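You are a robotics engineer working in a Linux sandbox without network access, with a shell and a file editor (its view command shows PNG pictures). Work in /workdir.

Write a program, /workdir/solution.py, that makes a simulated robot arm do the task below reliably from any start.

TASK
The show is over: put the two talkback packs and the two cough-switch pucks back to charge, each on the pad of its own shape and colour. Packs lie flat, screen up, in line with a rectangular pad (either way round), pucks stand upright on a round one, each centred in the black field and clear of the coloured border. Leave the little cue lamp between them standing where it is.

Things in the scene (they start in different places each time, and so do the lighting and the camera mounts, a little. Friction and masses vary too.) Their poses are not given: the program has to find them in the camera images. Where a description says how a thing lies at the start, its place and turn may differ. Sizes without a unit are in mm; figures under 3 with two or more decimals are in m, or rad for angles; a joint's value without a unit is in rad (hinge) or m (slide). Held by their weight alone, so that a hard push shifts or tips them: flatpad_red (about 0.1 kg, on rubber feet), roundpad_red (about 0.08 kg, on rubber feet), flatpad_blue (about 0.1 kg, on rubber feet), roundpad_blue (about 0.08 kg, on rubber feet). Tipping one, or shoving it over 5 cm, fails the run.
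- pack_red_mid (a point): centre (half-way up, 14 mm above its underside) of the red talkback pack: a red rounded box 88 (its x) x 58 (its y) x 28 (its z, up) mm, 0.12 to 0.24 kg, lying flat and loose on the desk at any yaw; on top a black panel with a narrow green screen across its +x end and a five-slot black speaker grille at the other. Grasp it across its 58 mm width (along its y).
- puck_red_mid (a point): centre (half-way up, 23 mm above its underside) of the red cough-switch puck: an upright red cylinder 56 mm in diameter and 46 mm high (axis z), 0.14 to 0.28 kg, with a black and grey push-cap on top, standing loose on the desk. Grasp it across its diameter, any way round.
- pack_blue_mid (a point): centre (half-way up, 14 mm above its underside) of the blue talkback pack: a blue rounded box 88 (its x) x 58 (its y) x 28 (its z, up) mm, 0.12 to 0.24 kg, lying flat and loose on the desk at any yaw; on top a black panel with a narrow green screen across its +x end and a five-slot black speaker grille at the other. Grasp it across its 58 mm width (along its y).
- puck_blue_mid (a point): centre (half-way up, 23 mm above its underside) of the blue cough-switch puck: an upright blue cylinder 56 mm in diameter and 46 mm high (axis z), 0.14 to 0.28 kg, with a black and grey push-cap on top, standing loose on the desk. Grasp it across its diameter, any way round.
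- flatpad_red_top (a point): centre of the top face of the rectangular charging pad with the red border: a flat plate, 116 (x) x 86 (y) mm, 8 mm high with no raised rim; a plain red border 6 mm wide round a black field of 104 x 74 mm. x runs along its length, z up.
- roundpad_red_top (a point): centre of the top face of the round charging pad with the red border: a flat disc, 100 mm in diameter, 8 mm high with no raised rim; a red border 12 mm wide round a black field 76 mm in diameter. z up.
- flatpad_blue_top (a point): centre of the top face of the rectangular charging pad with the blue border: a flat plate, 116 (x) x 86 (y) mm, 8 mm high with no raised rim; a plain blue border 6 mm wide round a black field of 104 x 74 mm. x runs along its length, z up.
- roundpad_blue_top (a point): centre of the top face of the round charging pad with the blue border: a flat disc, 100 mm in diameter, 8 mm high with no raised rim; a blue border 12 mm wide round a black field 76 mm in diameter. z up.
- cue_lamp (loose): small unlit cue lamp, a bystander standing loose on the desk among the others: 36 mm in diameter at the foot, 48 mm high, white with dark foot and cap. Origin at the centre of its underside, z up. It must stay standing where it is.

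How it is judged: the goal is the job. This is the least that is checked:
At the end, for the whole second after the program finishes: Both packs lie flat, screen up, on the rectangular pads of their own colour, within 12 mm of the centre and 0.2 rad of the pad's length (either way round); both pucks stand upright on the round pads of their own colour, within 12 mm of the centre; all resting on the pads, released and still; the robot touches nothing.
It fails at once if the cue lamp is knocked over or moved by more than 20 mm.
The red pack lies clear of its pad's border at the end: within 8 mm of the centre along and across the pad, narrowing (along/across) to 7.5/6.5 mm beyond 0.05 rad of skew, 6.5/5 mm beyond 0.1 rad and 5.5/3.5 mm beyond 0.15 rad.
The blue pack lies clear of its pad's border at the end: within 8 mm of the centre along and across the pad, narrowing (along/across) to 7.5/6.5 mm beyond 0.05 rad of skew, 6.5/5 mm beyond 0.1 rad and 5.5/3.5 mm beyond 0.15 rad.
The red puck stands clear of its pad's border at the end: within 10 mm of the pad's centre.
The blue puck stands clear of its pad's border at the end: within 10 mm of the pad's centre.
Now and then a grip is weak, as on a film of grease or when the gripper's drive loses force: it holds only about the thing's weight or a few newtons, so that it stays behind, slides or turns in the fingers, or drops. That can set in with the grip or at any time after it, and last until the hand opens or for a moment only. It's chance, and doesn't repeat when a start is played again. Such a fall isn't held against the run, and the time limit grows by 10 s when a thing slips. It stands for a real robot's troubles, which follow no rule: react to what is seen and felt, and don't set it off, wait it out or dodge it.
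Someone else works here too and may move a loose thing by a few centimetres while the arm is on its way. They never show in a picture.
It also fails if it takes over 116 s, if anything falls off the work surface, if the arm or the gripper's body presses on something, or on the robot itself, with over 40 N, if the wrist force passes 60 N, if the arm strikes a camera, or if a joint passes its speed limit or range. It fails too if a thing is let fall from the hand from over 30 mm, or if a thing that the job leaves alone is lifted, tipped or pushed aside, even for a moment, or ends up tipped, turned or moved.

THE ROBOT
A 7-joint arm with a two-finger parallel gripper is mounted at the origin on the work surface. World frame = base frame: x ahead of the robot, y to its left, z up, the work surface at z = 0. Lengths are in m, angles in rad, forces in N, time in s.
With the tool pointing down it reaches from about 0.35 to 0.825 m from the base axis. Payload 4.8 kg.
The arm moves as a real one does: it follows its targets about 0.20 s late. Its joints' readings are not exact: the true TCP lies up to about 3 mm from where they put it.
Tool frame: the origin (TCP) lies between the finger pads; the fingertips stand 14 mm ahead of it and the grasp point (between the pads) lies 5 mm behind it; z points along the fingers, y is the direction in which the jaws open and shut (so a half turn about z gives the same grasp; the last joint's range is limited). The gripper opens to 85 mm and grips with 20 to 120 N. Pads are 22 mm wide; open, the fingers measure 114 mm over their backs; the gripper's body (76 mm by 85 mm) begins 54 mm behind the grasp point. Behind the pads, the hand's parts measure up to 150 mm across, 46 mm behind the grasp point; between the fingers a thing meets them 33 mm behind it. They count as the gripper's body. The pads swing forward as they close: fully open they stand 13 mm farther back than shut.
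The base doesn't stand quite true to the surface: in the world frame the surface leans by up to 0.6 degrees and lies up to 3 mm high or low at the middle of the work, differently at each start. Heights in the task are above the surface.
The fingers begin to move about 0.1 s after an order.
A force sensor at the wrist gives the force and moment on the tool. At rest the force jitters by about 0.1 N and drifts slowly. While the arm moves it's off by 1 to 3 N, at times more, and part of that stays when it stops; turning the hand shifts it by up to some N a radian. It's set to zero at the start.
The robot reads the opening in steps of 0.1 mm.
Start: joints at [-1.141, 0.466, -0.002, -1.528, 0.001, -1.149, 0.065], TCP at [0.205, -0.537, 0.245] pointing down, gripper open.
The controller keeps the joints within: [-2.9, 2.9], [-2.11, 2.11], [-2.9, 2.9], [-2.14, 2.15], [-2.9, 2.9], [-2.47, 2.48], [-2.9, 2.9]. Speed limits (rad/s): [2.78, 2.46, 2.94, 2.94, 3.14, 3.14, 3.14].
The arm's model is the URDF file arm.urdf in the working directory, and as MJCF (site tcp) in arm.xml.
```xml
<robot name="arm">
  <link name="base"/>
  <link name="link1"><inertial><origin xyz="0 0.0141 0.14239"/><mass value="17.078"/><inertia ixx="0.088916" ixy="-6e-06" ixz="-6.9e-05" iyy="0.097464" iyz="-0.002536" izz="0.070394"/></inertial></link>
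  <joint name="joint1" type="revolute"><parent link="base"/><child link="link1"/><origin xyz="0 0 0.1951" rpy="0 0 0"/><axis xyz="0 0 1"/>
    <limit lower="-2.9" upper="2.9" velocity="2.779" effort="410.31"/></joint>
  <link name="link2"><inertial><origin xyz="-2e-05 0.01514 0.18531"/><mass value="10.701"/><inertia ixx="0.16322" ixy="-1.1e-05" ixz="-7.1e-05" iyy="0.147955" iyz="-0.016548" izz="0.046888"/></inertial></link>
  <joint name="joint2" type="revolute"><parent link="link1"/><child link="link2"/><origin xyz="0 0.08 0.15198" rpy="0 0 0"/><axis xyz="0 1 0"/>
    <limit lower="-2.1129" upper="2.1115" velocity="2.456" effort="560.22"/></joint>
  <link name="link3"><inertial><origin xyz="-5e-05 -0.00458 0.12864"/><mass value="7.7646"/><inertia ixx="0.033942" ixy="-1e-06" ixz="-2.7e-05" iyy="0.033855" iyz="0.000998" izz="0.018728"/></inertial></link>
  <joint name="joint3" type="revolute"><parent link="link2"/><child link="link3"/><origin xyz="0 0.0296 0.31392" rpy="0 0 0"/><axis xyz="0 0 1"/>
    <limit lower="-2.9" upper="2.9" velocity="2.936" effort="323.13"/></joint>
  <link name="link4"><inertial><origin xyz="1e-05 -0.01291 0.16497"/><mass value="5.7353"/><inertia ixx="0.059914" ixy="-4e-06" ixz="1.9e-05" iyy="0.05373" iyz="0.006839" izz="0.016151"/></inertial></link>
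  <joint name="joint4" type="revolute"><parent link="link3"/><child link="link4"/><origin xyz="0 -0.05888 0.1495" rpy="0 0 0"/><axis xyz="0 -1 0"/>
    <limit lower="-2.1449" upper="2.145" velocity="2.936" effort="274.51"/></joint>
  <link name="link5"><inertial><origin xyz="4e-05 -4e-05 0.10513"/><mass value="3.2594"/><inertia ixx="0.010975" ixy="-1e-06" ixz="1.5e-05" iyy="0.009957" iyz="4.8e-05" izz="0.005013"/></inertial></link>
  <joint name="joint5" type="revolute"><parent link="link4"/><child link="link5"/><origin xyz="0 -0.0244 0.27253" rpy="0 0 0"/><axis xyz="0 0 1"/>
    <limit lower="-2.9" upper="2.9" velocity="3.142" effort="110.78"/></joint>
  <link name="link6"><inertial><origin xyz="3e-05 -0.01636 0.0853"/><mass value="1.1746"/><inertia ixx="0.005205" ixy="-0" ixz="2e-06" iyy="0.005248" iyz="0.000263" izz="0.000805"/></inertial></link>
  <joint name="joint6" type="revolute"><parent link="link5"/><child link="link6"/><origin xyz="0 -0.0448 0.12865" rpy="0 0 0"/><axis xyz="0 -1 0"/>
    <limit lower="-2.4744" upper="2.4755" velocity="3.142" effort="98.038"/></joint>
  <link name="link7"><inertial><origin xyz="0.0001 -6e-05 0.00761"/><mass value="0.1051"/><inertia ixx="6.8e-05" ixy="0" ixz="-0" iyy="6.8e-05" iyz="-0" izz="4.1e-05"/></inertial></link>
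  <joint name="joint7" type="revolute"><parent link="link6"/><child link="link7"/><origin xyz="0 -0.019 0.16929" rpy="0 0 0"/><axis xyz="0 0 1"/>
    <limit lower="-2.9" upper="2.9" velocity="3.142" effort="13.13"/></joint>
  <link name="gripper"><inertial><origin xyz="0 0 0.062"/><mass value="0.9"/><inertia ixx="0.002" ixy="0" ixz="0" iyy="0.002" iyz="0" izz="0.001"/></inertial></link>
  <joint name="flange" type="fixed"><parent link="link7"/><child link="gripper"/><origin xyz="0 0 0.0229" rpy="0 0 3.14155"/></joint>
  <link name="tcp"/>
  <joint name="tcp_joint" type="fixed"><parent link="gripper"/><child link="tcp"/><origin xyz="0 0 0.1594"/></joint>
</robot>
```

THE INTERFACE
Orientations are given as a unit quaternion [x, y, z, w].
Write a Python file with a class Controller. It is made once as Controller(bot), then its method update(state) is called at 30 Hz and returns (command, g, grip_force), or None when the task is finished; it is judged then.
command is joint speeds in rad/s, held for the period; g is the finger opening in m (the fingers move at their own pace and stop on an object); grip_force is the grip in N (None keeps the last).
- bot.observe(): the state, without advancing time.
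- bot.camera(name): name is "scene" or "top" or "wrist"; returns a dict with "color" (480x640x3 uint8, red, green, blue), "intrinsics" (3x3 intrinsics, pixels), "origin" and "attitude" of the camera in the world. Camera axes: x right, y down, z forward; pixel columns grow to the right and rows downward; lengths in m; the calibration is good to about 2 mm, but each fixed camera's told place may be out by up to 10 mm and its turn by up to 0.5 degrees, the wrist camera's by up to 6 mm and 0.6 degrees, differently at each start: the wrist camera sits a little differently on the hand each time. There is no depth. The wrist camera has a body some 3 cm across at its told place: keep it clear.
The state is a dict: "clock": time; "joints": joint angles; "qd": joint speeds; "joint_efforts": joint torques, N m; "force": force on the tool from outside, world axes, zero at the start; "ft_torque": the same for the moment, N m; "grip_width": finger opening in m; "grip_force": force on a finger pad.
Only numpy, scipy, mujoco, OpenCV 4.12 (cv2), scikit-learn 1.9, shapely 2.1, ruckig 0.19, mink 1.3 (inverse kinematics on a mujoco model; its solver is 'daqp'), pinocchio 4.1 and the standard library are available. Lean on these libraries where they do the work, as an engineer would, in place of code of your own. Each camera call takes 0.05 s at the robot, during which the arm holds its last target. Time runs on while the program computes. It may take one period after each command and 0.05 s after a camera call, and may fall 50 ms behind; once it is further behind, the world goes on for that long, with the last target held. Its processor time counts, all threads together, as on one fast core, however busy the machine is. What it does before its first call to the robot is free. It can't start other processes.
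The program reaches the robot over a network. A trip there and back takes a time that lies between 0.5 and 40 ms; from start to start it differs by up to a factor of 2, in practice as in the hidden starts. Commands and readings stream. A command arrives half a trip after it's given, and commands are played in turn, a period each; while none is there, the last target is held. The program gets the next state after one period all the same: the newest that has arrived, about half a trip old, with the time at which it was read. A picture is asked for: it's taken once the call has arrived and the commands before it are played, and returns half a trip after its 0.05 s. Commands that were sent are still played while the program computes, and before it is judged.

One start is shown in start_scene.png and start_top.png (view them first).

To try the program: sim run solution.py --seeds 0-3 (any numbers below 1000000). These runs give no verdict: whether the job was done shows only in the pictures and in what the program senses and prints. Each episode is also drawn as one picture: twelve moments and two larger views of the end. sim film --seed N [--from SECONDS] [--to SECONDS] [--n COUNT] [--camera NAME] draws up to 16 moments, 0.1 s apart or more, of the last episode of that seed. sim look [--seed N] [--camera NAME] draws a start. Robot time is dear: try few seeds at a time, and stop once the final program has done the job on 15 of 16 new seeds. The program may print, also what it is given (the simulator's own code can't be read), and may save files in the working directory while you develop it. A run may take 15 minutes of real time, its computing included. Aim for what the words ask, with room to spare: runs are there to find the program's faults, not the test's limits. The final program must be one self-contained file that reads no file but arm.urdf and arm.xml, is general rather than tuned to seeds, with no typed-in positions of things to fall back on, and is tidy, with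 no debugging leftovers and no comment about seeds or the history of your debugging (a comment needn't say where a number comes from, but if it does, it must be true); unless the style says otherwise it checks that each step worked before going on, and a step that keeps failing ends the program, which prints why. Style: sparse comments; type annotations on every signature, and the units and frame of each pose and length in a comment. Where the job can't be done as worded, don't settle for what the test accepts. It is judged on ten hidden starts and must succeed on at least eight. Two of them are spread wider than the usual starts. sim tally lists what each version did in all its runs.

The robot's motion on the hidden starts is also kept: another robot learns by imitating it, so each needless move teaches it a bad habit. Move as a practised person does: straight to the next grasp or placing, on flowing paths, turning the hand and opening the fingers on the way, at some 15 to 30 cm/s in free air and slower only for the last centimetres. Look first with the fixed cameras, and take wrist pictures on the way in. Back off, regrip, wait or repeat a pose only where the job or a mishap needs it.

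```bash
cd /workdir; ls -la; cat arm.xml; sim --help; nproc
```

View /workdir/start_scene.png

View /workdir/start_top.png

```text
total 796
drwxr-xr-x  3 agent agent   4096 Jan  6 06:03 .
drwxr-xr-x 23 root  root    4096 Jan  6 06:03 ..
-rw-r--r--  1 agent agent   3493 Jan  1  1970 arm.urdf
-rw-r--r--  1 agent agent   2423 Jan  1  1970 arm.xml
drwxr-xr-x  2 agent agent   4096 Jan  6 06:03 pics
-rw-r--r--  1 agent agent 424642 Jan  1  1970 start_scene.png
-rw-r--r--  1 agent agent 367605 Jan  1  1970 start_top.png
<mujoco model="arm">
  <compiler angle="radian" eulerseq="XYZ"/>
  <worldbody>
    <body name="link1" pos="0 0 0.1951" euler="0 0 0">
      <joint name="joint1" axis="0 0 1" range="-2.9 2.9" armature="19.9"/>
      <inertial pos="0 0.0141 0.14239" mass="17.078" fullinertia="0.088916 0.097464 0.070394 -6e-06 -6.9e-05 -0.002536"/>
      <body name="link2" pos="0 0.08 0.15198" euler="0 0 0">
        <joint name="joint2" axis="0 1 0" range="-2.1129 2.1115" armature="61"/>
        <inertial pos="-2e-05 0.01514 0.18531" mass="10.701" fullinertia="0.16322 0.147955 0.046888 -1.1e-05 -7.1e-05 -0.016548"/>
        <body name="link3" pos="0 0.0296 0.31392" euler="0 0 0">
          <joint name="joint3" axis="0 0 1" range="-2.9 2.9" armature="11.5"/>
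          <inertial pos="-5e-05 -0.00458 0.12864" mass="7.7646" fullinertia="0.033942 0.033855 0.018728 -1e-06 -2.7e-05 0.000998"/>
          <body name="link4" pos="0 -0.05888 0.1495" euler="0 0 0">
            <joint name="joint4" axis="0 -1 0" range="-2.1449 2.145" armature="11.1"/>
            <inertial pos="1e-05 -0.01291 0.16497" mass="5.7353" fullinertia="0.059914 0.05373 0.016151 -4e-06 1.9e-05 0.006839"/>
            <body name="link5" pos="0 -0.0244 0.27253" euler="0 0 0">
              <joint name="joint5" axis="0 0 1" range="-2.9 2.9" armature="1.57"/>
              <inertial pos="4e-05 -4e-05 0.10513" mass="3.2594" fullinertia="0.010975 0.009957 0.005013 -1e-06 1.5e-05 4.8e-05"/>
              <body name="link6" pos="0 -0.0448 0.12865" euler="0 0 0">
                <joint name="joint6" axis="0 -1 0" range="-2.4744 2.4755" armature="0.68"/>
                <inertial pos="3e-05 -0.01636 0.0853" mass="1.1746" fullinertia="0.005205 0.005248 0.000805 -0 2e-06 0.000263"/>
                <body name="link7" pos="0 -0.019 0.16929" euler="0 0 0">
                  <joint name="joint7" axis="0 0 1" range="-2.9 2.9" armature="0.0923"/>
                  <inertial pos="0.0001 -6e-05 0.00761" mass="0.1051" fullinertia="6.8e-05 6.8e-05 4.1e-05 0 -0 -0"/>
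                  <body name="gripper" pos="0 0 0.0229" euler="0 0 3.14155">
                    <inertial pos="0 0 0.062" mass="0.9" diaginertia="0.002 0.002 0.001"/>
                    <site name="tcp" pos="0 0 0.1594"/>
                  </body>
                </body>
              </body>
            </body>
          </body>
        </body>
      </body>
    </body>
  </worldbody>
</mujoco>usage: sim [-h] {run,look,film,tally} ...

positional arguments:
  {run,look,film,tally}

options:
  -h, --help            show this help message and exit
4
```

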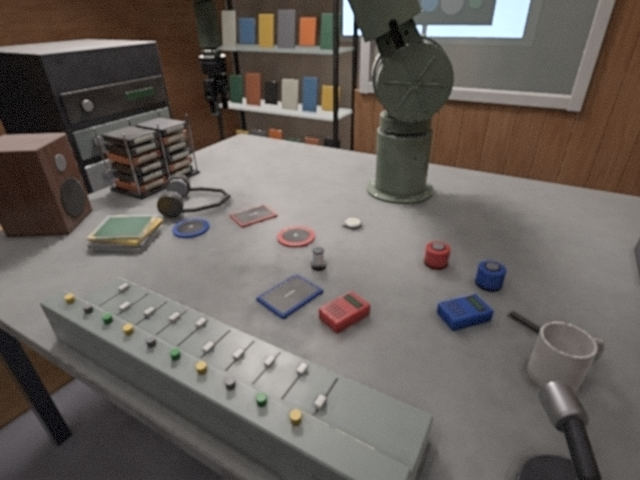

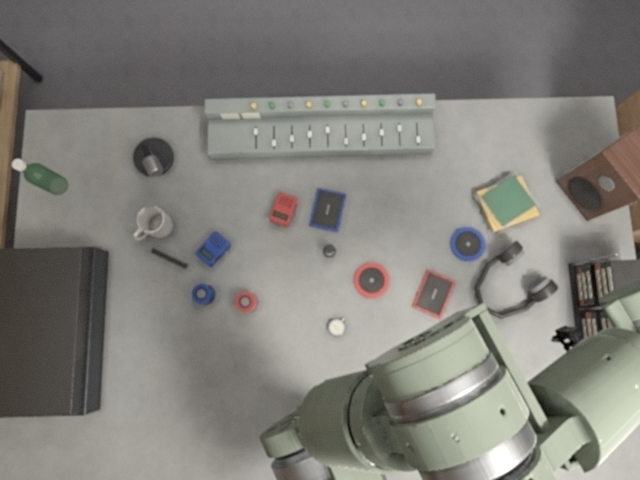

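```bash
cd /workdir; for c in run look film tally; do sim $c --help; done; ls pics; for s in 1 2 3 4 5 6; do sim look --seed $s --camera top; done; sim look --seed 1 --camera wrist; python -V
```

```text
usage: sim run [-h] [--seeds SEEDS] [--film] program

positional arguments:
  program

options:
  -h, --help     show this help message and exit
  --seeds SEEDS
  --film
usage: sim look [-h] [--seed SEED] [--camera CAMERA]

options:
  -h, --help       show this help message and exit
  --seed SEED
  --camera CAMERA
usage: sim film [-h] [--seed SEED] [--from START] [--to STOP] [--n N]
                [--camera CAMERA]

options:
  -h, --help       show this help message and exit
  --seed SEED
  --from START
  --to STOP
  --n N
  --camera CAMERA
usage: sim tally [-h] [program]

positional arguments:
  program

options:
  -h, --help  show this help message and exit
picture: /workdir/pics/look_1.png
picture: /workdir/pics/look_2.png
picture: /workdir/pics/look_3.png
picture: /workdir/pics/look_4.png
picture: /workdir/pics/look_5.png
picture: /workdir/pics/look_6.png
picture: /workdir/pics/look_7.png
Python 3.13.15
```

```bash
cd /workdir; python -c "
import cv2,numpy as np
im=[cv2.imread(f'pics/look_{i}.png') for i in range(1,7)]
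print([i.shape for i in im])
cv2.imwrite('m.png',np.vstack([np.hstack(im[:3]),np.hstack(im[3:])]))"
```

View /workdir/m.png

View /workdir/pics/look_7.png

```text
[(480, 640, 3), (480, 640, 3), (480, 640, 3), (480, 640, 3), (480, 640, 3), (480, 640, 3)]
```

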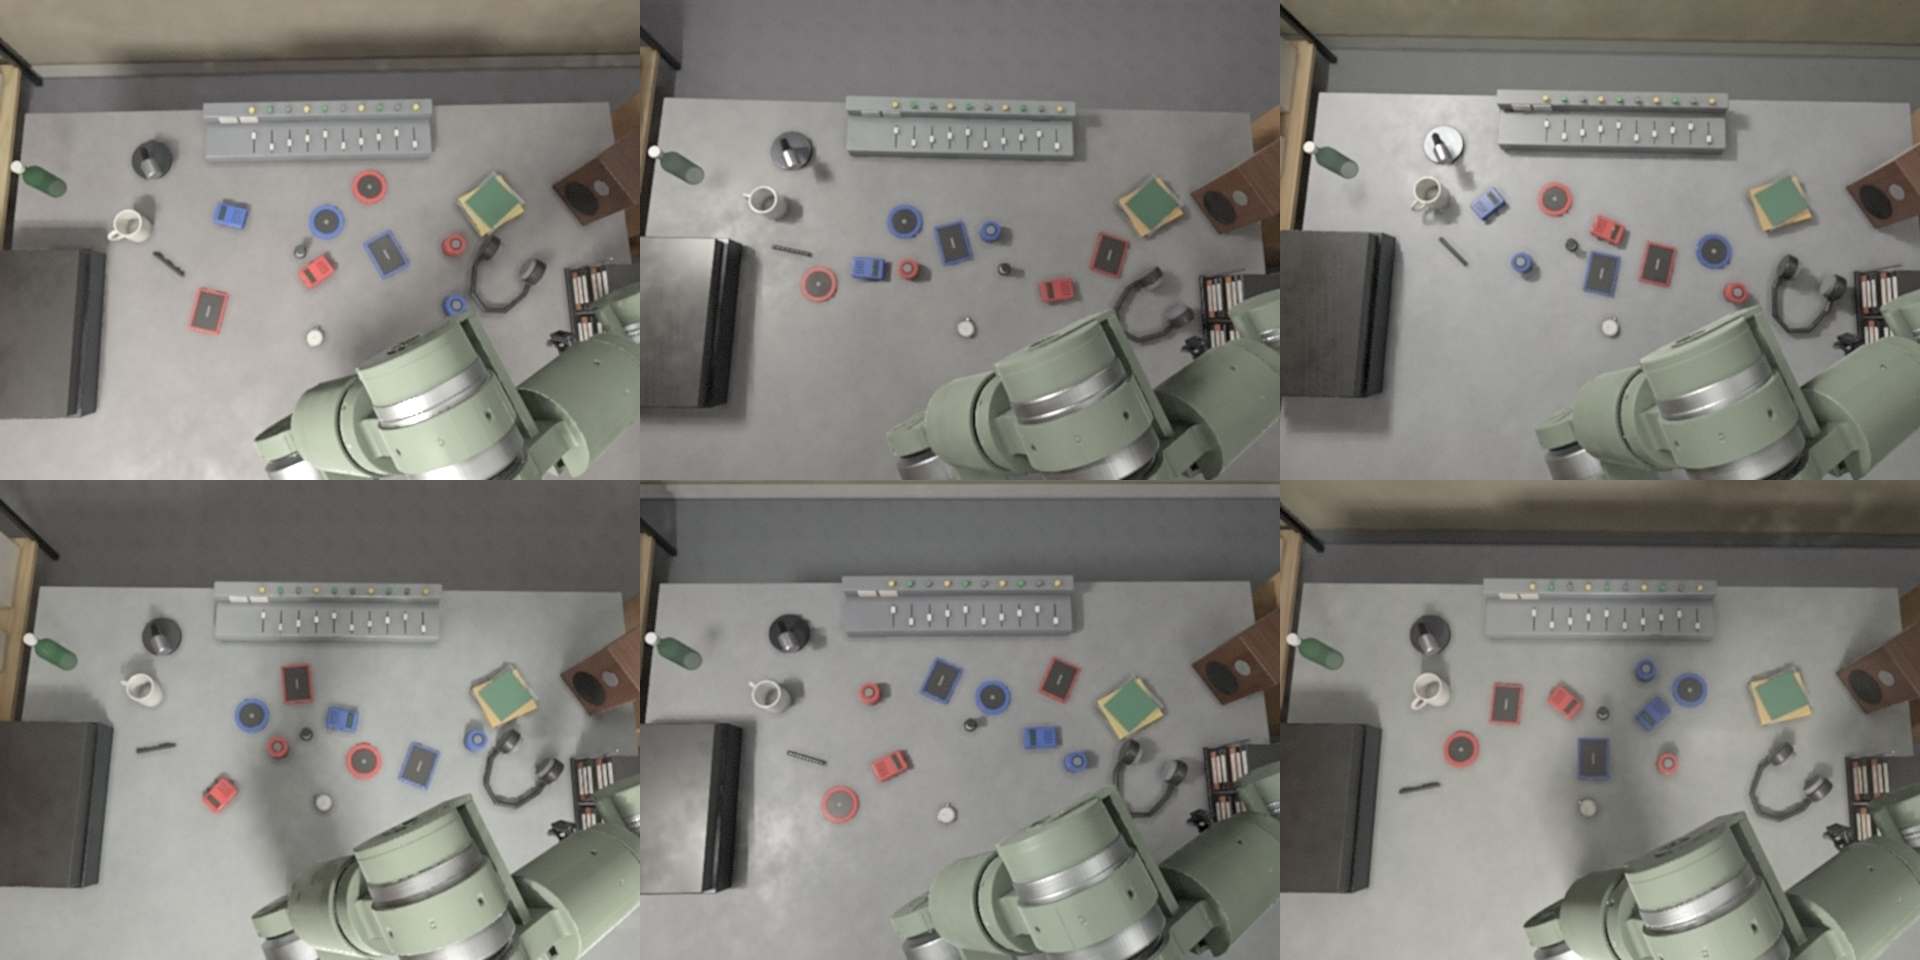

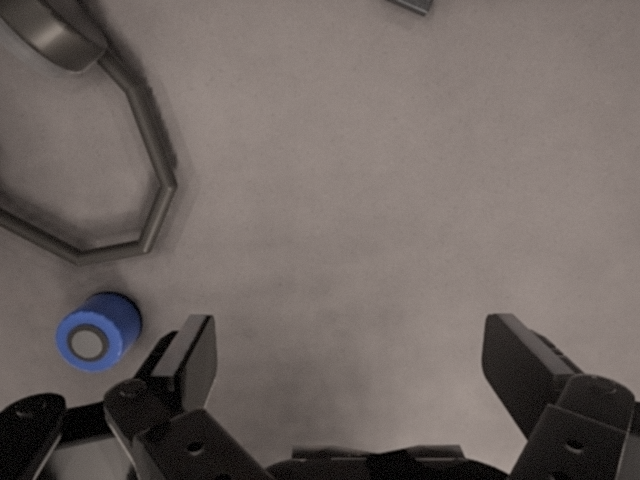

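```bash
cd /workdir; mkdir -p data; cat > probe.py <<'E'
import pickle,time,numpy as np
class Controller:
    def __init__(s,bot): s.bot=bot
    def update(s,st):
        d={'st':st}
        for n in('top','scene','wrist'):
            d[n]=s.bot.camera(n); print(n,s.bot.observe()['clock'],{k:np.round(v,4).tolist() for k,v in d[n].items() if k!='color'})
        print(st)
        fn='data/start_%d.pkl'%(abs(d['top']['origin'][0])*1e7%100000); print(fn)
        pickle.dump(d,open(fn,'wb'))
        return None
E
time sim run probe.py --seeds 0-11 | cut -c1-700 | head -60; ls data
```

```text
seed 0: ran (1.47 s)
  peaks (forces smoothed over 0.04 s; joint_speed as a share of its limit): {'wrist_N': 0.03, 'joint_speed': 0.0}
  printed:
    top 0.0583 {'intrinsics': [[466.6261, 0.0, 323.4494], [0.0, 466.6261, 246.6465], [0.0, 0.0, 1.0]], 'origin': [0.3002, -0.0189, 1.3158], 'attitude': [-0.7008, 0.7082, -0.0592, 0.0618]}
    scene 0.1083 {'intrinsics': [[391.3421, 0.0, 317.2165], [0.0, 391.3421, 238.8288], [0.0, 0.0, 1.0]], 'origin': [1.1461, 0.3569, 0.5644], 'attitude': [0.443, 0.7695, -0.3941, -0.2373]}
    wrist 0.1667 {'intrinsics': [[442.2017, 0.0, 313.792], [0.0, 442.2017, 238.7492], [0.0, 0.0, 1.0]], 'origin': [0.2419, -0.5936, 0.3739], 'attitude': [-0.1797, 0.9748, 0.1301, -0.0241]}
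    {'clock': 0.0, 'joints': array([-1.14060552e+00,  4.66212625e-01, -1.51050572e-03, -1.52818893e+00,
            8.62043763e-04, -1.14872566e+00,  6.46174996e-02]), 'qd': array([-0.0009505 , -0.00035667, -0.00057432,  0.00016452,  0.00023705,
            0.00101783,  0.00030084]), 'joint_efforts': array([-2.81621359e-01, -9.63227690e+01, -4.52523195e+00,  3.82030877e+01,
           -1.23092289e+00,  2.40688646e-02,  1.92945571e-02]), 'force': array([0., 0., 0.]), 'ft_torque': array([-0.00447118, -0.00289213, -0.00672537]), 'grip_force': 0.0, 'grip_width': 0.08536}
    data/start_1940.pkl
seed 1: ran (1.46 s)
  peaks (forces smoothed over 0.04 s; joint_speed as a share of its limit): {'wrist_N': 0.02, 'joint_speed': 0.0}
  printed:
    top 0.05 {'intrinsics': [[466.6261, 0.0, 323.4494], [0.0, 466.6261, 246.6465], [0.0, 0.0, 1.0]], 'origin': [0.2885, 0.0012, 1.3328], 'attitude': [-0.6973, 0.7117, -0.0586, 0.0622]}
    scene 0.1083 {'intrinsics': [[391.3421, 0.0, 317.2165], [0.0, 391.3421, 238.8288], [0.0, 0.0, 1.0]], 'origin': [1.1548, 0.34, 0.512], 'attitude': [0.4541, 0.7549, -0.4019, -0.2498]}
    wrist 0.1583 {'intrinsics': [[442.2017, 0.0, 313.792], [0.0, 442.2017, 238.7492], [0.0, 0.0, 1.0]], 'origin': [0.2419, -0.5936, 0.3739], 'attitude': [-0.1797, 0.9748, 0.1301, -0.0241]}
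    {'clock': 0.0, 'joints': array([-1.14060584e+00,  4.66226141e-01, -1.53080800e-03, -1.52819932e+00,
            8.63861869e-04, -1.14869517e+00,  6.45954168e-02]), 'qd': array([-7.60727023e-04, -2.49665405e-05,  9.26385332e-04,  8.94623561e-04,
            4.27891116e-04,  3.49453843e-04,  4.47513548e-04]), 'joint_efforts': array([ 5.04180317e-01, -7.36196521e+01, -4.22530959e+00,  3.81807692e+01,
           -1.18120679e+00,  2.78604162e-02,  1.89001146e-02]), 'force': array([0., 0., 0.]), 'ft_torque': array([ 0.00663666, -0.01518437,  0.00449245]), 'grip_force': 0.0, 'grip_width': 0.08536}
    data/start_85462.pkl
seed 2: ran (1.47 s)
  peaks (forces smoothed over 0.04 s; joint_speed as a share of its limit): {'wrist_N': 0.02, 'joint_speed': 0.0}
  printed:
    top 0.0583 {'intrinsics': [[466.6261, 0.0, 323.4494], [0.0, 466.6261, 246.6465], [0.0, 0.0, 1.0]], 'origin': [0.2901, 0.0062, 1.34], 'attitude': [0.7096, -0.6989, 0.0687, -0.0577]}
    scene 0.1083 {'intrinsics': [[391.3421, 0.0, 317.2165], [0.0, 391.3421, 238.8288], [0.0, 0.0, 1.0]], 'origin': [1.1631, 0.3656, 0.5447], 'attitude': [0.4462, 0.7646, -0.4051, -0.2285]}
    wrist 0.1667 {'intrinsics': [[442.2017, 0.0, 313.792], [0.0, 442.2017, 238.7492], [0.0, 0.0, 1.0]], 'origin': [0.2419, -0.5937, 0.3739], 'attitude': [-0.1797, 0.9748, 0.1301, -0.0241]}
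    {'clock': 0.0, 'joints': array([-1.14057637e+00,  4.66224388e-01, -1.51783733e-03, -1.52819009e+00,
            8.53406333e-04, -1.14868685e+00,  6.46027068e-02]), 'qd': array([ 4.87147080e-04,  2.48939902e-04,  3.95241751e-04, -8.35233371e-04,
            4.42840845e-04,  1.46405777e-04,  6.59334282e-05]), 'joint_efforts': array([-4.64098177e-01, -7.34361435e+01, -4.61730799e+00,  2.73893246e+01,
           -1.23266566e+00,  2.67103164e-02, -3.34008596e-03]), 'force': array([0., 0., 0.]), 'ft_torque': array([ 0.00167142,  0.0087199 , -0.00474919]), 'grip_force': 0.0, 'grip_width': 0.08536}
    data/start_914.pkl
seed 3: ran (1.47 s)
  peaks (forces smoothed over 0.04 s; joint_speed as a share of its limit): {'wrist_N': 0.03, 'joint_speed': 0.0}
  printed:
    top 0.0583 {'intrinsics': [[466.6261, 0.0, 323.4494], [0.0, 466.6261, 246.6465], [0.0, 0.0, 1.0]], 'origin': [0.2917, -0.0049, 1.3365], 'attitude': [0.7129, -0.6968, 0.0532, -0.0585]}
    scene 0.1083 {'intrinsics': [[391.3421, 0.0, 317.2165], [0.0, 391.3421, 238.8288], [0.0, 0.0, 1.0]], 'origin': [1.1592, 0.3533, 0.5483], 'attitude': [0.451, 0.7645, -0.3997, -0.2288]}
    wrist 0.1667 {'intrinsics': [[442.2017, 0.0, 313.792], [0.0, 442.2017, 238.7492], [0.0, 0.0, 1.0]], 'origin': [0.2419, -0.5936, 0.3739], 'attitude': [-0.1797, 0.9748, 0.1301, -0.0241]}
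    {'clock': 0.0, 'joints': array([-1.14058358e+00,  4.66226307e-01, -1.52544638e-03, -1.52818866e+00,
            8.81385263e-04, -1.14870060e+00,  6.46064953e-02]), 'qd': array([ 4.24889706e-05,  5.82827070e-04, -2.35911294e-04, -5.26502607e-04,
            2.75431746e-06,  6.58866478e-05, -1.07212534e-05]), 'joint_efforts': array([-7.06921862e-01, -9.69817115e+01, -4.85067845e+00,  3.80400703e+01,
           -1.24695228e+00,  1.84103136e-02,  2.32602986e-02]), 'force': array([0., 0., 0.]), 'ft_torque': array([-0.00441698, -0.00614041, -0.00938975]), 'grip_force': 0.0, 'grip_width': 0.08536}
    data/start_17263.pkl
seed 4: ran (1.46 s)
  peaks (forces smoothed over 0.04 s; joint_speed as a share of its limit): {'wrist_N': 0.09, 'joint_speed': 0.0}
  printed:
    top 0.05 {'intrinsics': [[466.6261, 0.0, 323.4494], [0.0, 466.6261, 246.6465], [0.0, 0.0, 1.0]], 'origin': [0.2872, -0.0108, 1.337], 'attitude': [0.7073, -0.7015, 0.0576, -0.0657]}
    scene 0.1083 {'intrinsics': [[391.3421, 0.0, 317.2165], [0.0, 391.3421, 238.8288], [0.0, 0.0, 1.0]], 'origin': [1.165, 0.3797, 0.5447], 'attitude': [0.451, 0.7528, -0.4128, -0.244]}
    wrist 0.1583 {'intrinsics': [[442.2017, 0.0, 313.792], [0.0, 442.2017, 238.7492], [0.0, 0.0, 1.0]], 'origin': [0.2419, -0.5936, 0.3739], 'attitude': [-0.1797, 0.9748, 0.1301, -0.0241]}
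    {'clock': 0.0, 'joints': array([-1.14060182e+00,  4.66228214e-01, -1.52564040e-03, -1.52818063e+00,
            8.66147756e-04, -1.14870167e+00,  6.45818176e-02]), 'qd': array([-3.16694628e-04, -5.27621641e-04, -6.41052668e-04,  6.21511555e-05,
            4.85659742e-04, -6.14111128e-04, -1.59873171e-04]), 'joint_efforts': array([ 4.30378931e-01, -7.38202791e+01, -4.32333876e+00,  2.73199779e+01,
           -1.20852817e+00,  3.85458425e-02, -8.39990274e-03]), 'force': array([0., 0., 0.]), 'ft_torque': array([ 0.01744068, -0.01252662,  0.0187293 ]), 'grip_force': 0.0, 'grip_width': 0.08536}
    data/start_72345.pkl
seed 5: ran (1.46 s)
  peaks (forces smoothed over 0.04 s; joint_speed as a share of its limit): {'wrist_N': 0.06, 'joint_speed': 0.0}
  printed:
    top 0.05 {'intrinsics': [[466.6261, 0.0, 323.4494], [0.0, 466.6261, 246.6465], [0.0, 0.0, 1.0]], 'origin': [0.2898, -0.0003, 1.3208], 'attitude': [-0.6981, 0.711, -0.0622, 0.0569]}
    scene 0.1083 {'intrinsics': [[391.3421, 0.0, 317.2165], [0.0, 391.3421, 238.8288], [0.0, 0.0, 1.0]], 'origin': [1.1544, 0.3456, 0.5461], 'attitude': [0.4324, 0.7712, -0.4001, -0.2412]}
start_14853.pkl
start_17263.pkl
start_1940.pkl
start_44116.pkl
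start_58354.pkl
start_60855.pkl
start_71376.pkl
start_72345.pkl
start_85462.pkl
start_914.pkl
start_97872.pkl

real	0m42.260s
user	0m0.118s
sys	0m0.053s
```

```bash
cd /workdir; ls -tr data; i=0; for f in $(ls -tr data/start_*); do mv $f data/s$i.pkl; i=$((i+1)); done; python -c "
import cv2,numpy as np,pickle,mujoco,glob
from scipy.spatial.transform import Rotation as R
n=len(glob.glob('data/s*.pkl'))
D=[pickle.load(open(f'data/s{i}.pkl','rb')) for i in range(n)]
im=[d['scene']['color'] for d in D[-6:]]
cv2.imwrite('m.png',np.vstack([np.hstack(im[:3]),np.hstack(im[3:])])[...,::-1])
im=[cv2.resize(d['top']['color'][140:360,130:530],None,fx=2.4,fy=2.4,interpolation=cv2.INTER_CUBIC) for d in D[-6:]]
cv2.imwrite('m2.png',np.vstack([np.hstack(im[:2]),np.hstack(im[2:4]),np.hstack(im[4:])])[...,::-1])
m=mujoco.MjModel.from_xml_path('arm.xml');d=mujoco.MjData(m);d.qpos[:]=D[0]['st']['joints'];mujoco.mj_kinematics(m,d)
p=d.site_xpos[0];Rt=d.site_xmat[0].reshape(3,3);print(p,Rt,d.xpos)
w=D[0]['wrist'];print(Rt.T@(w['origin']-p),Rt.T@R.from_quat(w['attitude']).as_matrix(),w.keys())
"
```

View /workdir/m.png

View /workdir/m2.png

```text
start_914.pkl
start_85462.pkl
start_17263.pkl
start_1940.pkl
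start_44116.pkl
start_97872.pkl
start_72345.pkl
start_71376.pkl
start_60855.pkl
start_14853.pkl
start_58354.pkl
start_91584.pkl
[ 0.20451295 -0.53691169  0.24459173] [[ 3.55970978e-01 -9.34496855e-01 -5.39621006e-04]
 [-9.34495789e-01 -3.55971387e-01  1.41151057e-03]
 [-1.51114182e-03  1.81676065e-06 -9.99998858e-01]] [[ 0.          0.          0.        ]
 [ 0.          0.          0.1951    ]
 [ 0.07270992  0.03336566  0.34708   ]
 [ 0.15846642 -0.08254238  0.6274959 ]
 [ 0.13294699 -0.16810577  0.76108022]
 [ 0.21399818 -0.40422538  0.64907042]
 [ 0.22198478 -0.5295131   0.59618314]
 [ 0.20461132 -0.53716901  0.42689152]
 [ 0.20459897 -0.53713668  0.40399154]]
[ 0.06614754 -0.01477283 -0.12937018] [[ 6.06355694e-04 -9.65358902e-01 -2.60924936e-01]
 [ 9.99999799e-01  5.36930915e-04  3.37355770e-04]
 [-1.85570731e-04 -2.60925088e-01  9.65359034e-01]] dict_keys(['color', 'intrinsics', 'origin', 'attitude'])
```

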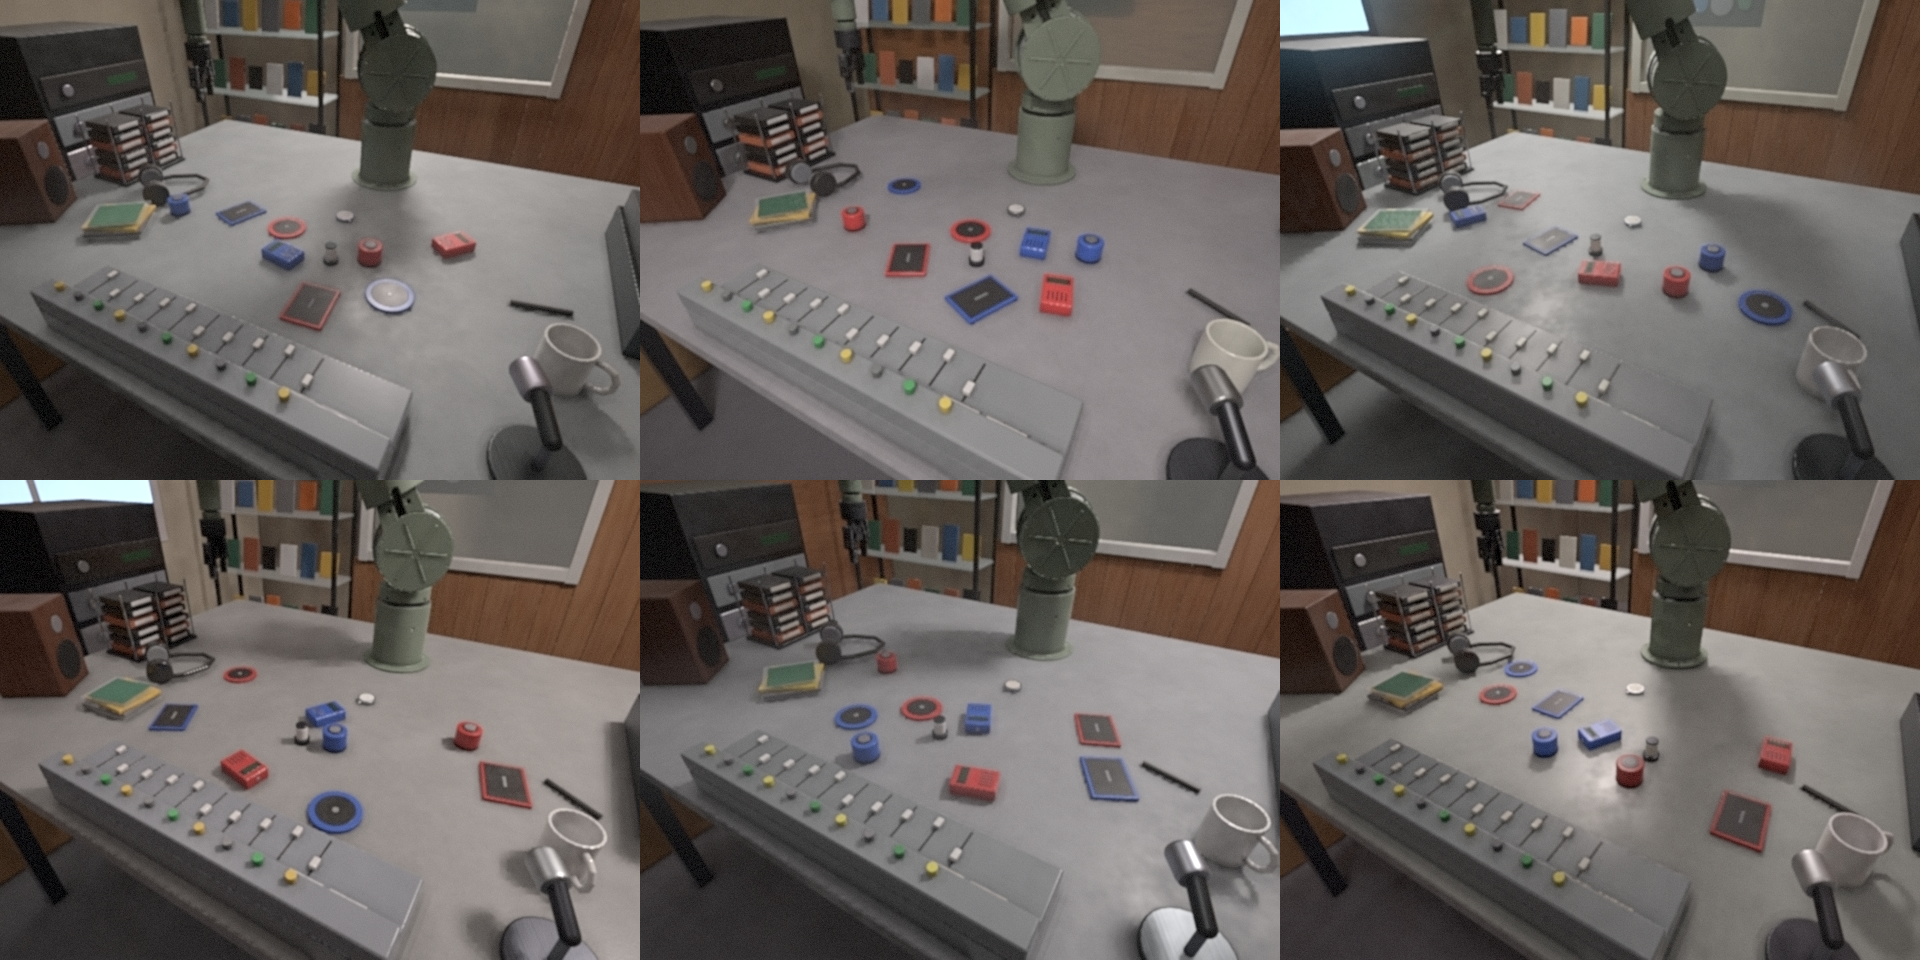

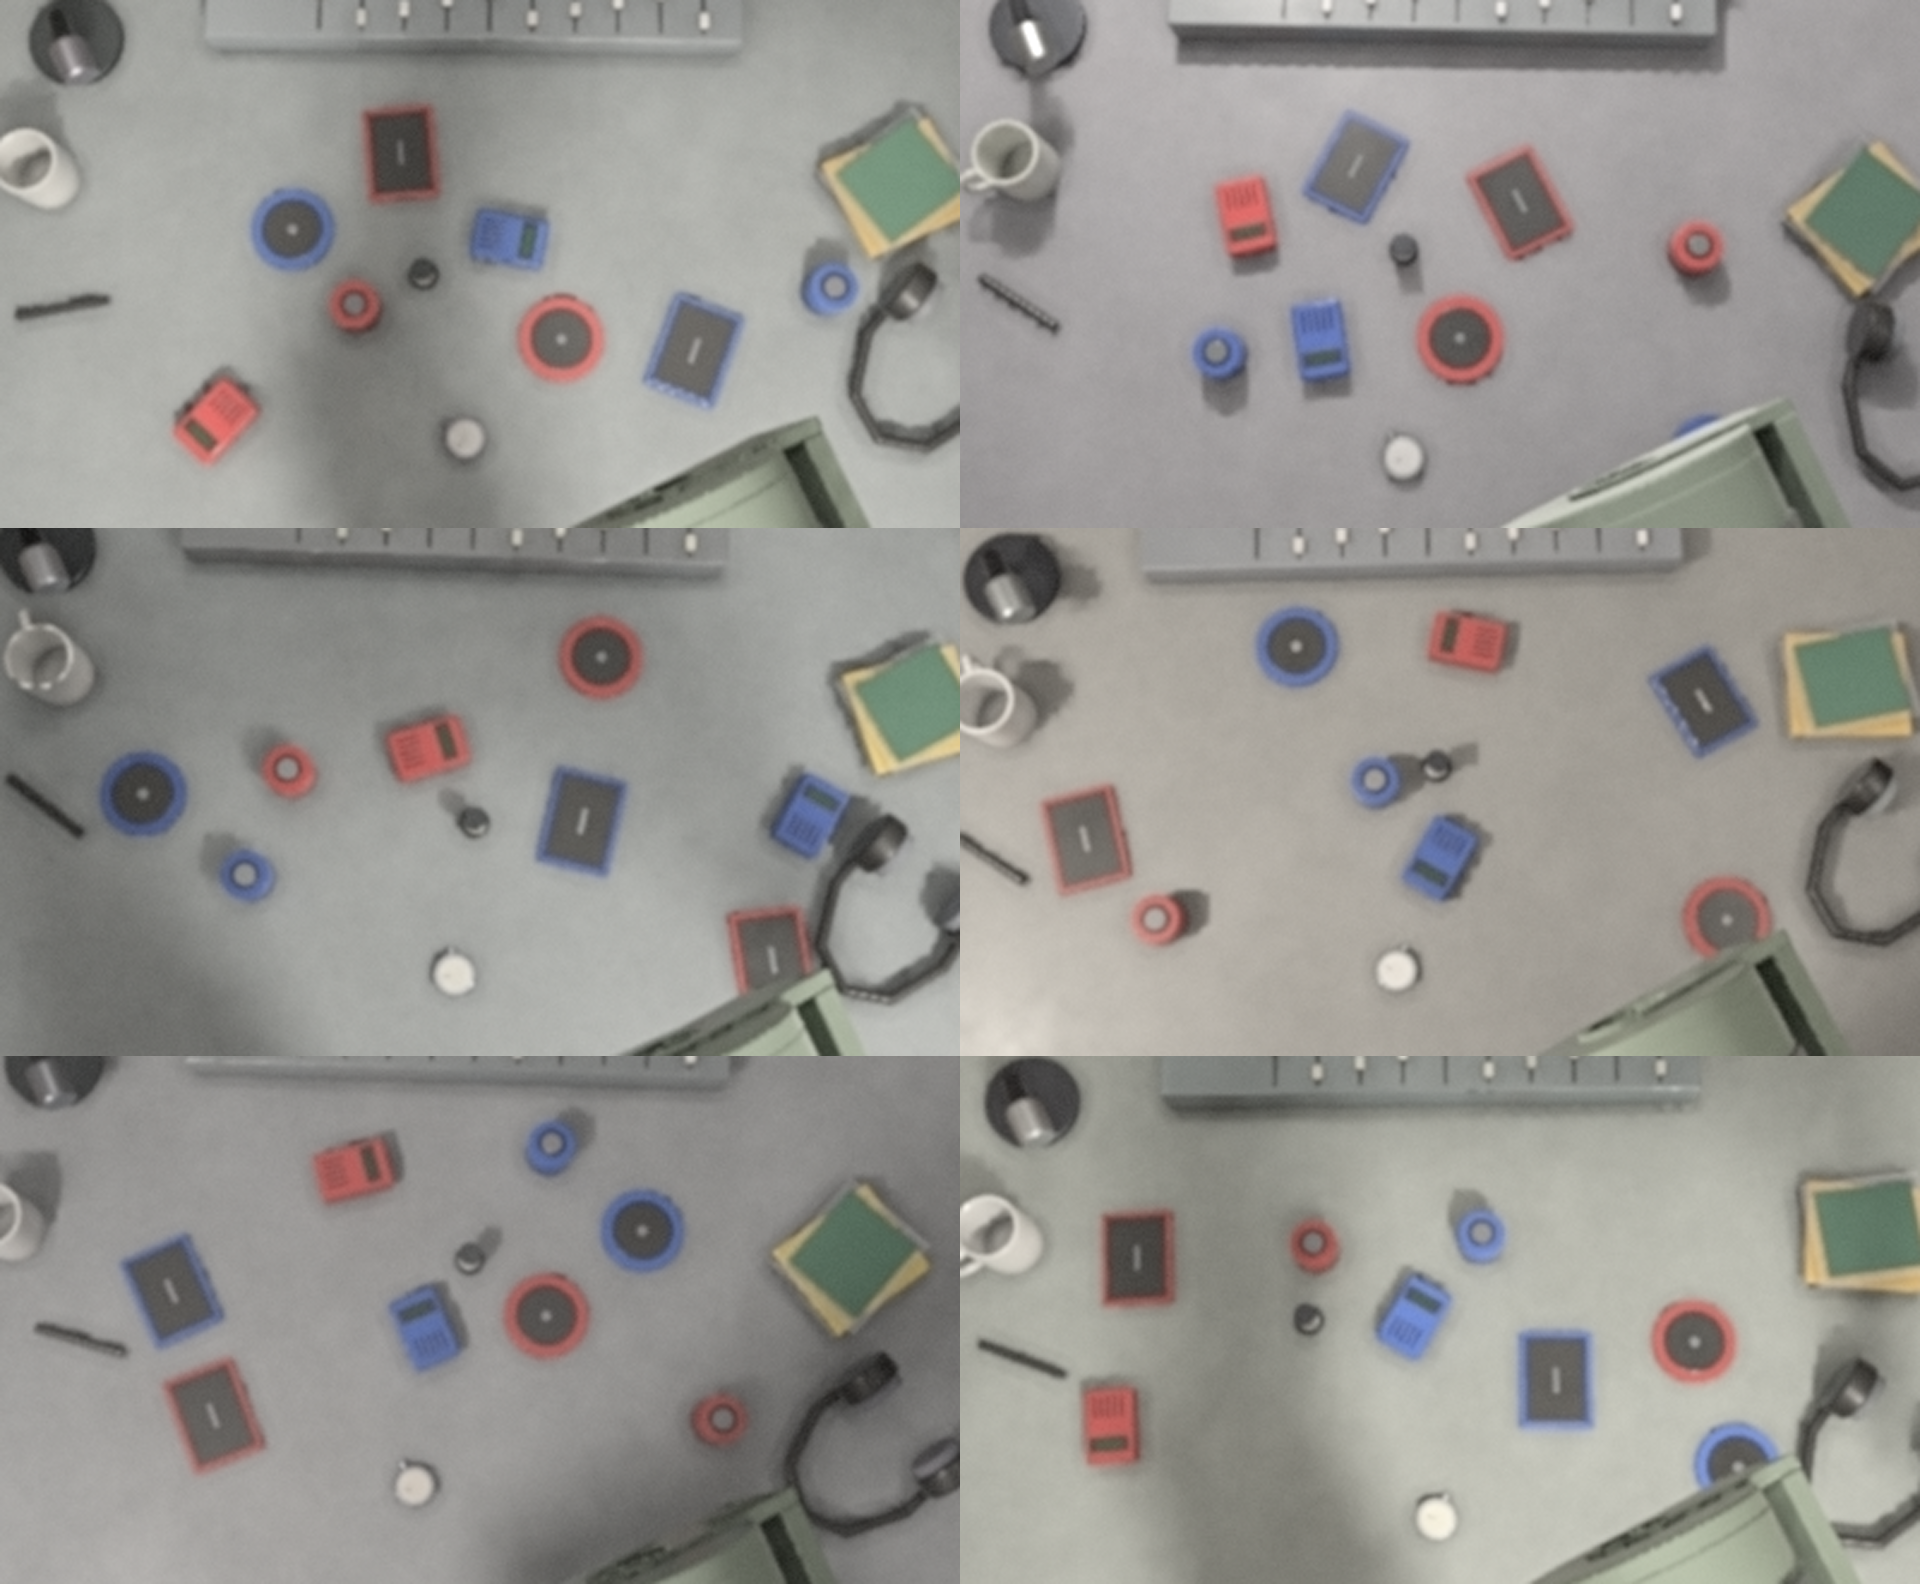

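```bash
cd /workdir; cat > probe2.py <<'E'
import pickle,numpy as np,mujoco,mink,cv2
from scipy.spatial.transform import Rotation as R
DT=1/30
def down(y): return R.from_euler('z',y).as_matrix()@np.diag([1,-1,-1.])
class Controller:
    def __init__(s,bot):
        s.m=mujoco.MjModel.from_xml_path('arm.xml'); s.c=mink.Configuration(s.m); s.d=mujoco.MjData(s.m)
        s.t=mink.FrameTask('tcp','site',1.,1.); s.po=mink.PostureTask(s.m,[0,0,.02,0,0,0,0]); s.po.set_target(np.zeros(7))
        s.bot=bot; s.g=.085; s.gen=s.run(); s.log=[]; s.pics=[]
    def fk(s,q):
        s.d.qpos[:]=q; mujoco.mj_kinematics(s.m,s.d); M=s.d.site_xmat[0]; return np.r_[s.d.site_xpos[0],np.arctan2(M[3],M[0])]
    def step(s,p):
        s.p=p.copy(); q=s.c.q.copy(); s.t.set_target(mink.SE3.from_rotation_and_translation(mink.SO3.from_matrix(down(p[3])),p[:3]))
        for _ in range(2): s.c.integrate_inplace(mink.solve_ik(s.c,[s.t,s.po],DT,'daqp',1e-6),DT)
        s.log.append(np.r_[s.st['clock'],p,s.fk(s.st['joints']),s.st['force'],s.g,s.st['grip_width'],s.st['grip_force']])
        return (s.c.q-q)/DT,s.g,50.
    def pic(s,n='wrist'):
        a=s.bot.camera(n); s.pics.append((n,a,s.st,s.bot.observe()))
    def go(s,p,T,pics=()):
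        a=s.p.copy(); n=int(T*30)
        for i in range(1,n+1):
            u=i/n
            if i in [int(k*n) for k in pics]: s.pic()
            yield s.step(a+(np.array(p)-a)*u**3*(10-15*u+6*u*u))
    def find(s,c,near,z):
        im=c['color'].astype(float); m=((im[...,0]-im[...,1])/(im.max(2)+10)>.25).astype(np.uint8); best=None
        for k in cv2.findContours(m,0,1)[0]:
            if len(k)<30: continue
            r=np.c_[k[:,0],np.ones(len(k))]@np.linalg.inv(c['intrinsics']).T@R.from_quat(c['attitude']).as_matrix().T
            P=c['origin']+r*((z-c['origin'][2])/r[:,2:]); (x,y),(w,h),a=cv2.minAreaRect((P[:,:2]*1000).astype('f'))
            a=np.radians(a+(90 if h>w else 0)); a=(a+np.pi/2)%np.pi-np.pi/2; e=np.hypot(x/1e3-near[0],y/1e3-near[1])
            if best is None or e<best[0]: best=(e,x/1e3,y/1e3,a,w,h)
        print(best); return best[1:4]
    def run(s):
        s.c.update(s.st['joints']); s.p=s.fk(s.st['joints']); s.pic('top'); s.pic('scene'); s.pic()
        x,y,a=s.find(s.pics[0][1],(.62,.09),.025); X,Y,A=s.find(s.pics[0][1],(.39,-.32),.008)
        yield from s.go([x,y,.14,a],3.5,(.35,.5,.6,.7,.8))
        yield from s.go(s.p,.7,(1,))
        x,y,a=s.find(s.pics[-1][1],(x,y),.025)
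        yield from s.go([x,y,.08,a],.8,(1,)); s.g=.074
        yield from s.go([x,y,.018,a],1,(.6,)); yield from s.go(s.p,.4,(1,)); s.g=0.
        yield from s.go(s.p,.8,(1,))
        yield from s.go([x,y,.11,a],.8); yield from s.go([X,Y,.11,A],2.5,(.5,.8,1))
        yield from s.go([X,Y,.036,A],1,(.5,)); yield from s.go(s.p,.3,(1,))
        f=s.st['force'][2]
        while s.st['force'][2]-f<3 and s.p[2]>.015: yield s.step(s.p-[0,0,.01*DT,0])
        yield from s.go(s.p,.5); s.g=.074; yield from s.go(s.p,.6)
        yield from s.go([X,Y,.14,A],1,(.6,.8,1)); s.pic('scene'); s.pic('top')
        pickle.dump((np.array(s.log),s.pics),open('data/probe.pkl','wb'))
    def update(s,st):
        s.st=st; return next(s.gen,None)
E
sim run probe2.py --seeds 0; python -c "
import pickle,numpy as np,cv2
L,P=pickle.load(open('data/probe.pkl','rb'))
im=[p[1]['color'] for p in P[3:]];print(len(im))
im=[im[i] for i in (0,1,3,5,6,7,9,11,12,13,16,17)]
cv2.imwrite('m.png',np.vstack([np.hstack(im[i:i+3]) for i in (0,3,6,9)])[...,::-1])
np.set_printoptions(suppress=True,precision=1,linewidth=200)
L[:,[0,1,2,3,4,5,6,7,8,12,13]]*=1000
for i,r in enumerate(L):
  if i%9==0 or 178<i<212 and i%2 or 365<i<425 and i%2: print(i,r)
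"
```

View /workdir/m.png

```text
seed 0: stopped at 14.37 s: the force at the wrist passed 60 N (14.37 s)
  peaks (forces smoothed over 0.04 s; joint_speed as a share of its limit): {'wrist_N': 60.01, 'joint_speed': 0.45}
  printed:
    (np.float64(0.02824637312192011), 0.6349353637695313, 0.06602516937255859, np.float64(-0.0030399983843256706), 54.22861099243164, 61.65601348876953)
    (np.float64(0.21408028061929918), 0.5188425903320313, -0.1490323028564453, np.float64(-0.08193441462321438), 84.1981430053711, 114.231689453125)
    (np.float64(0.02038684196196617), 0.6150922241210938, 0.061348297119140624, np.float64(0.6965232180783509), 69.09090423583984, 62.37376022338867)
seed 0 drawn, picture: /workdir/pics/film_13_0.png
1 run
Traceback (most recent call last):
  File "<string>", line 3, in <module>
    L,P=pickle.load(open('data/probe.pkl','rb'))
                    ~~~~^^^^^^^^^^^^^^^^^^^^^^^
FileNotFoundError: [Errno 2] No such file or directory: 'data/probe.pkl'
```

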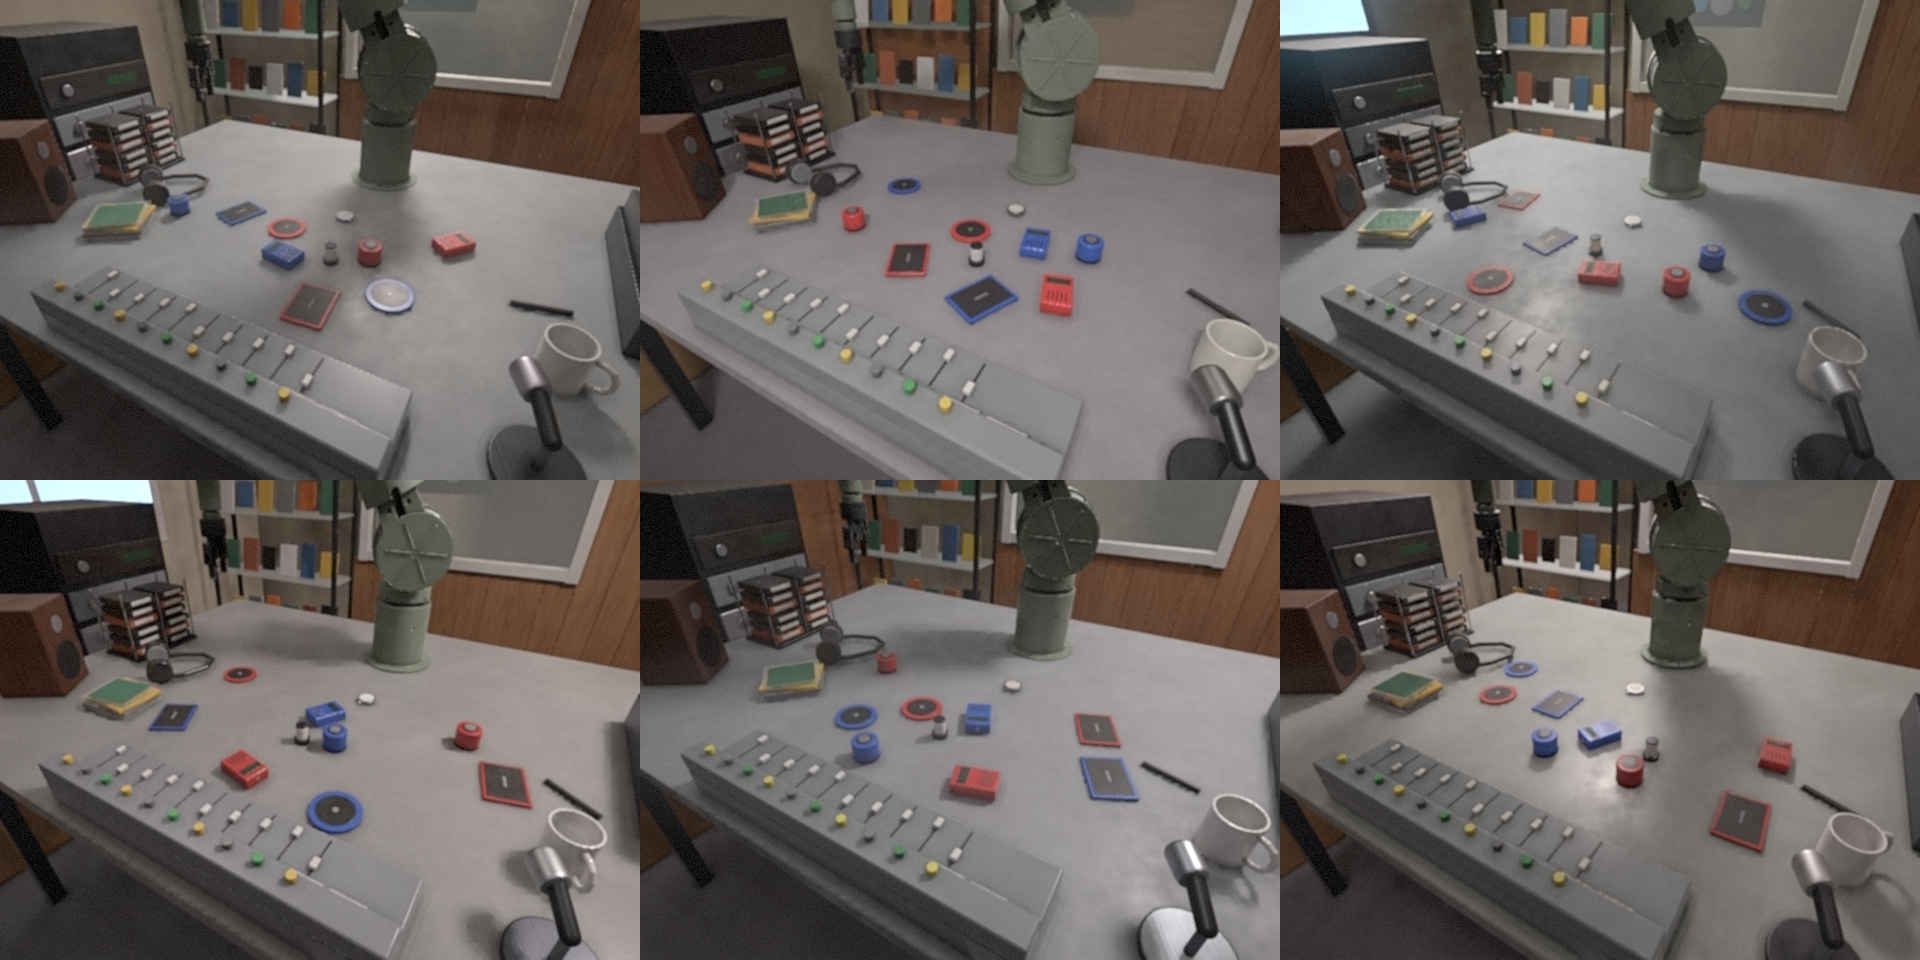

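View /workdir/pics/film_13_0.png

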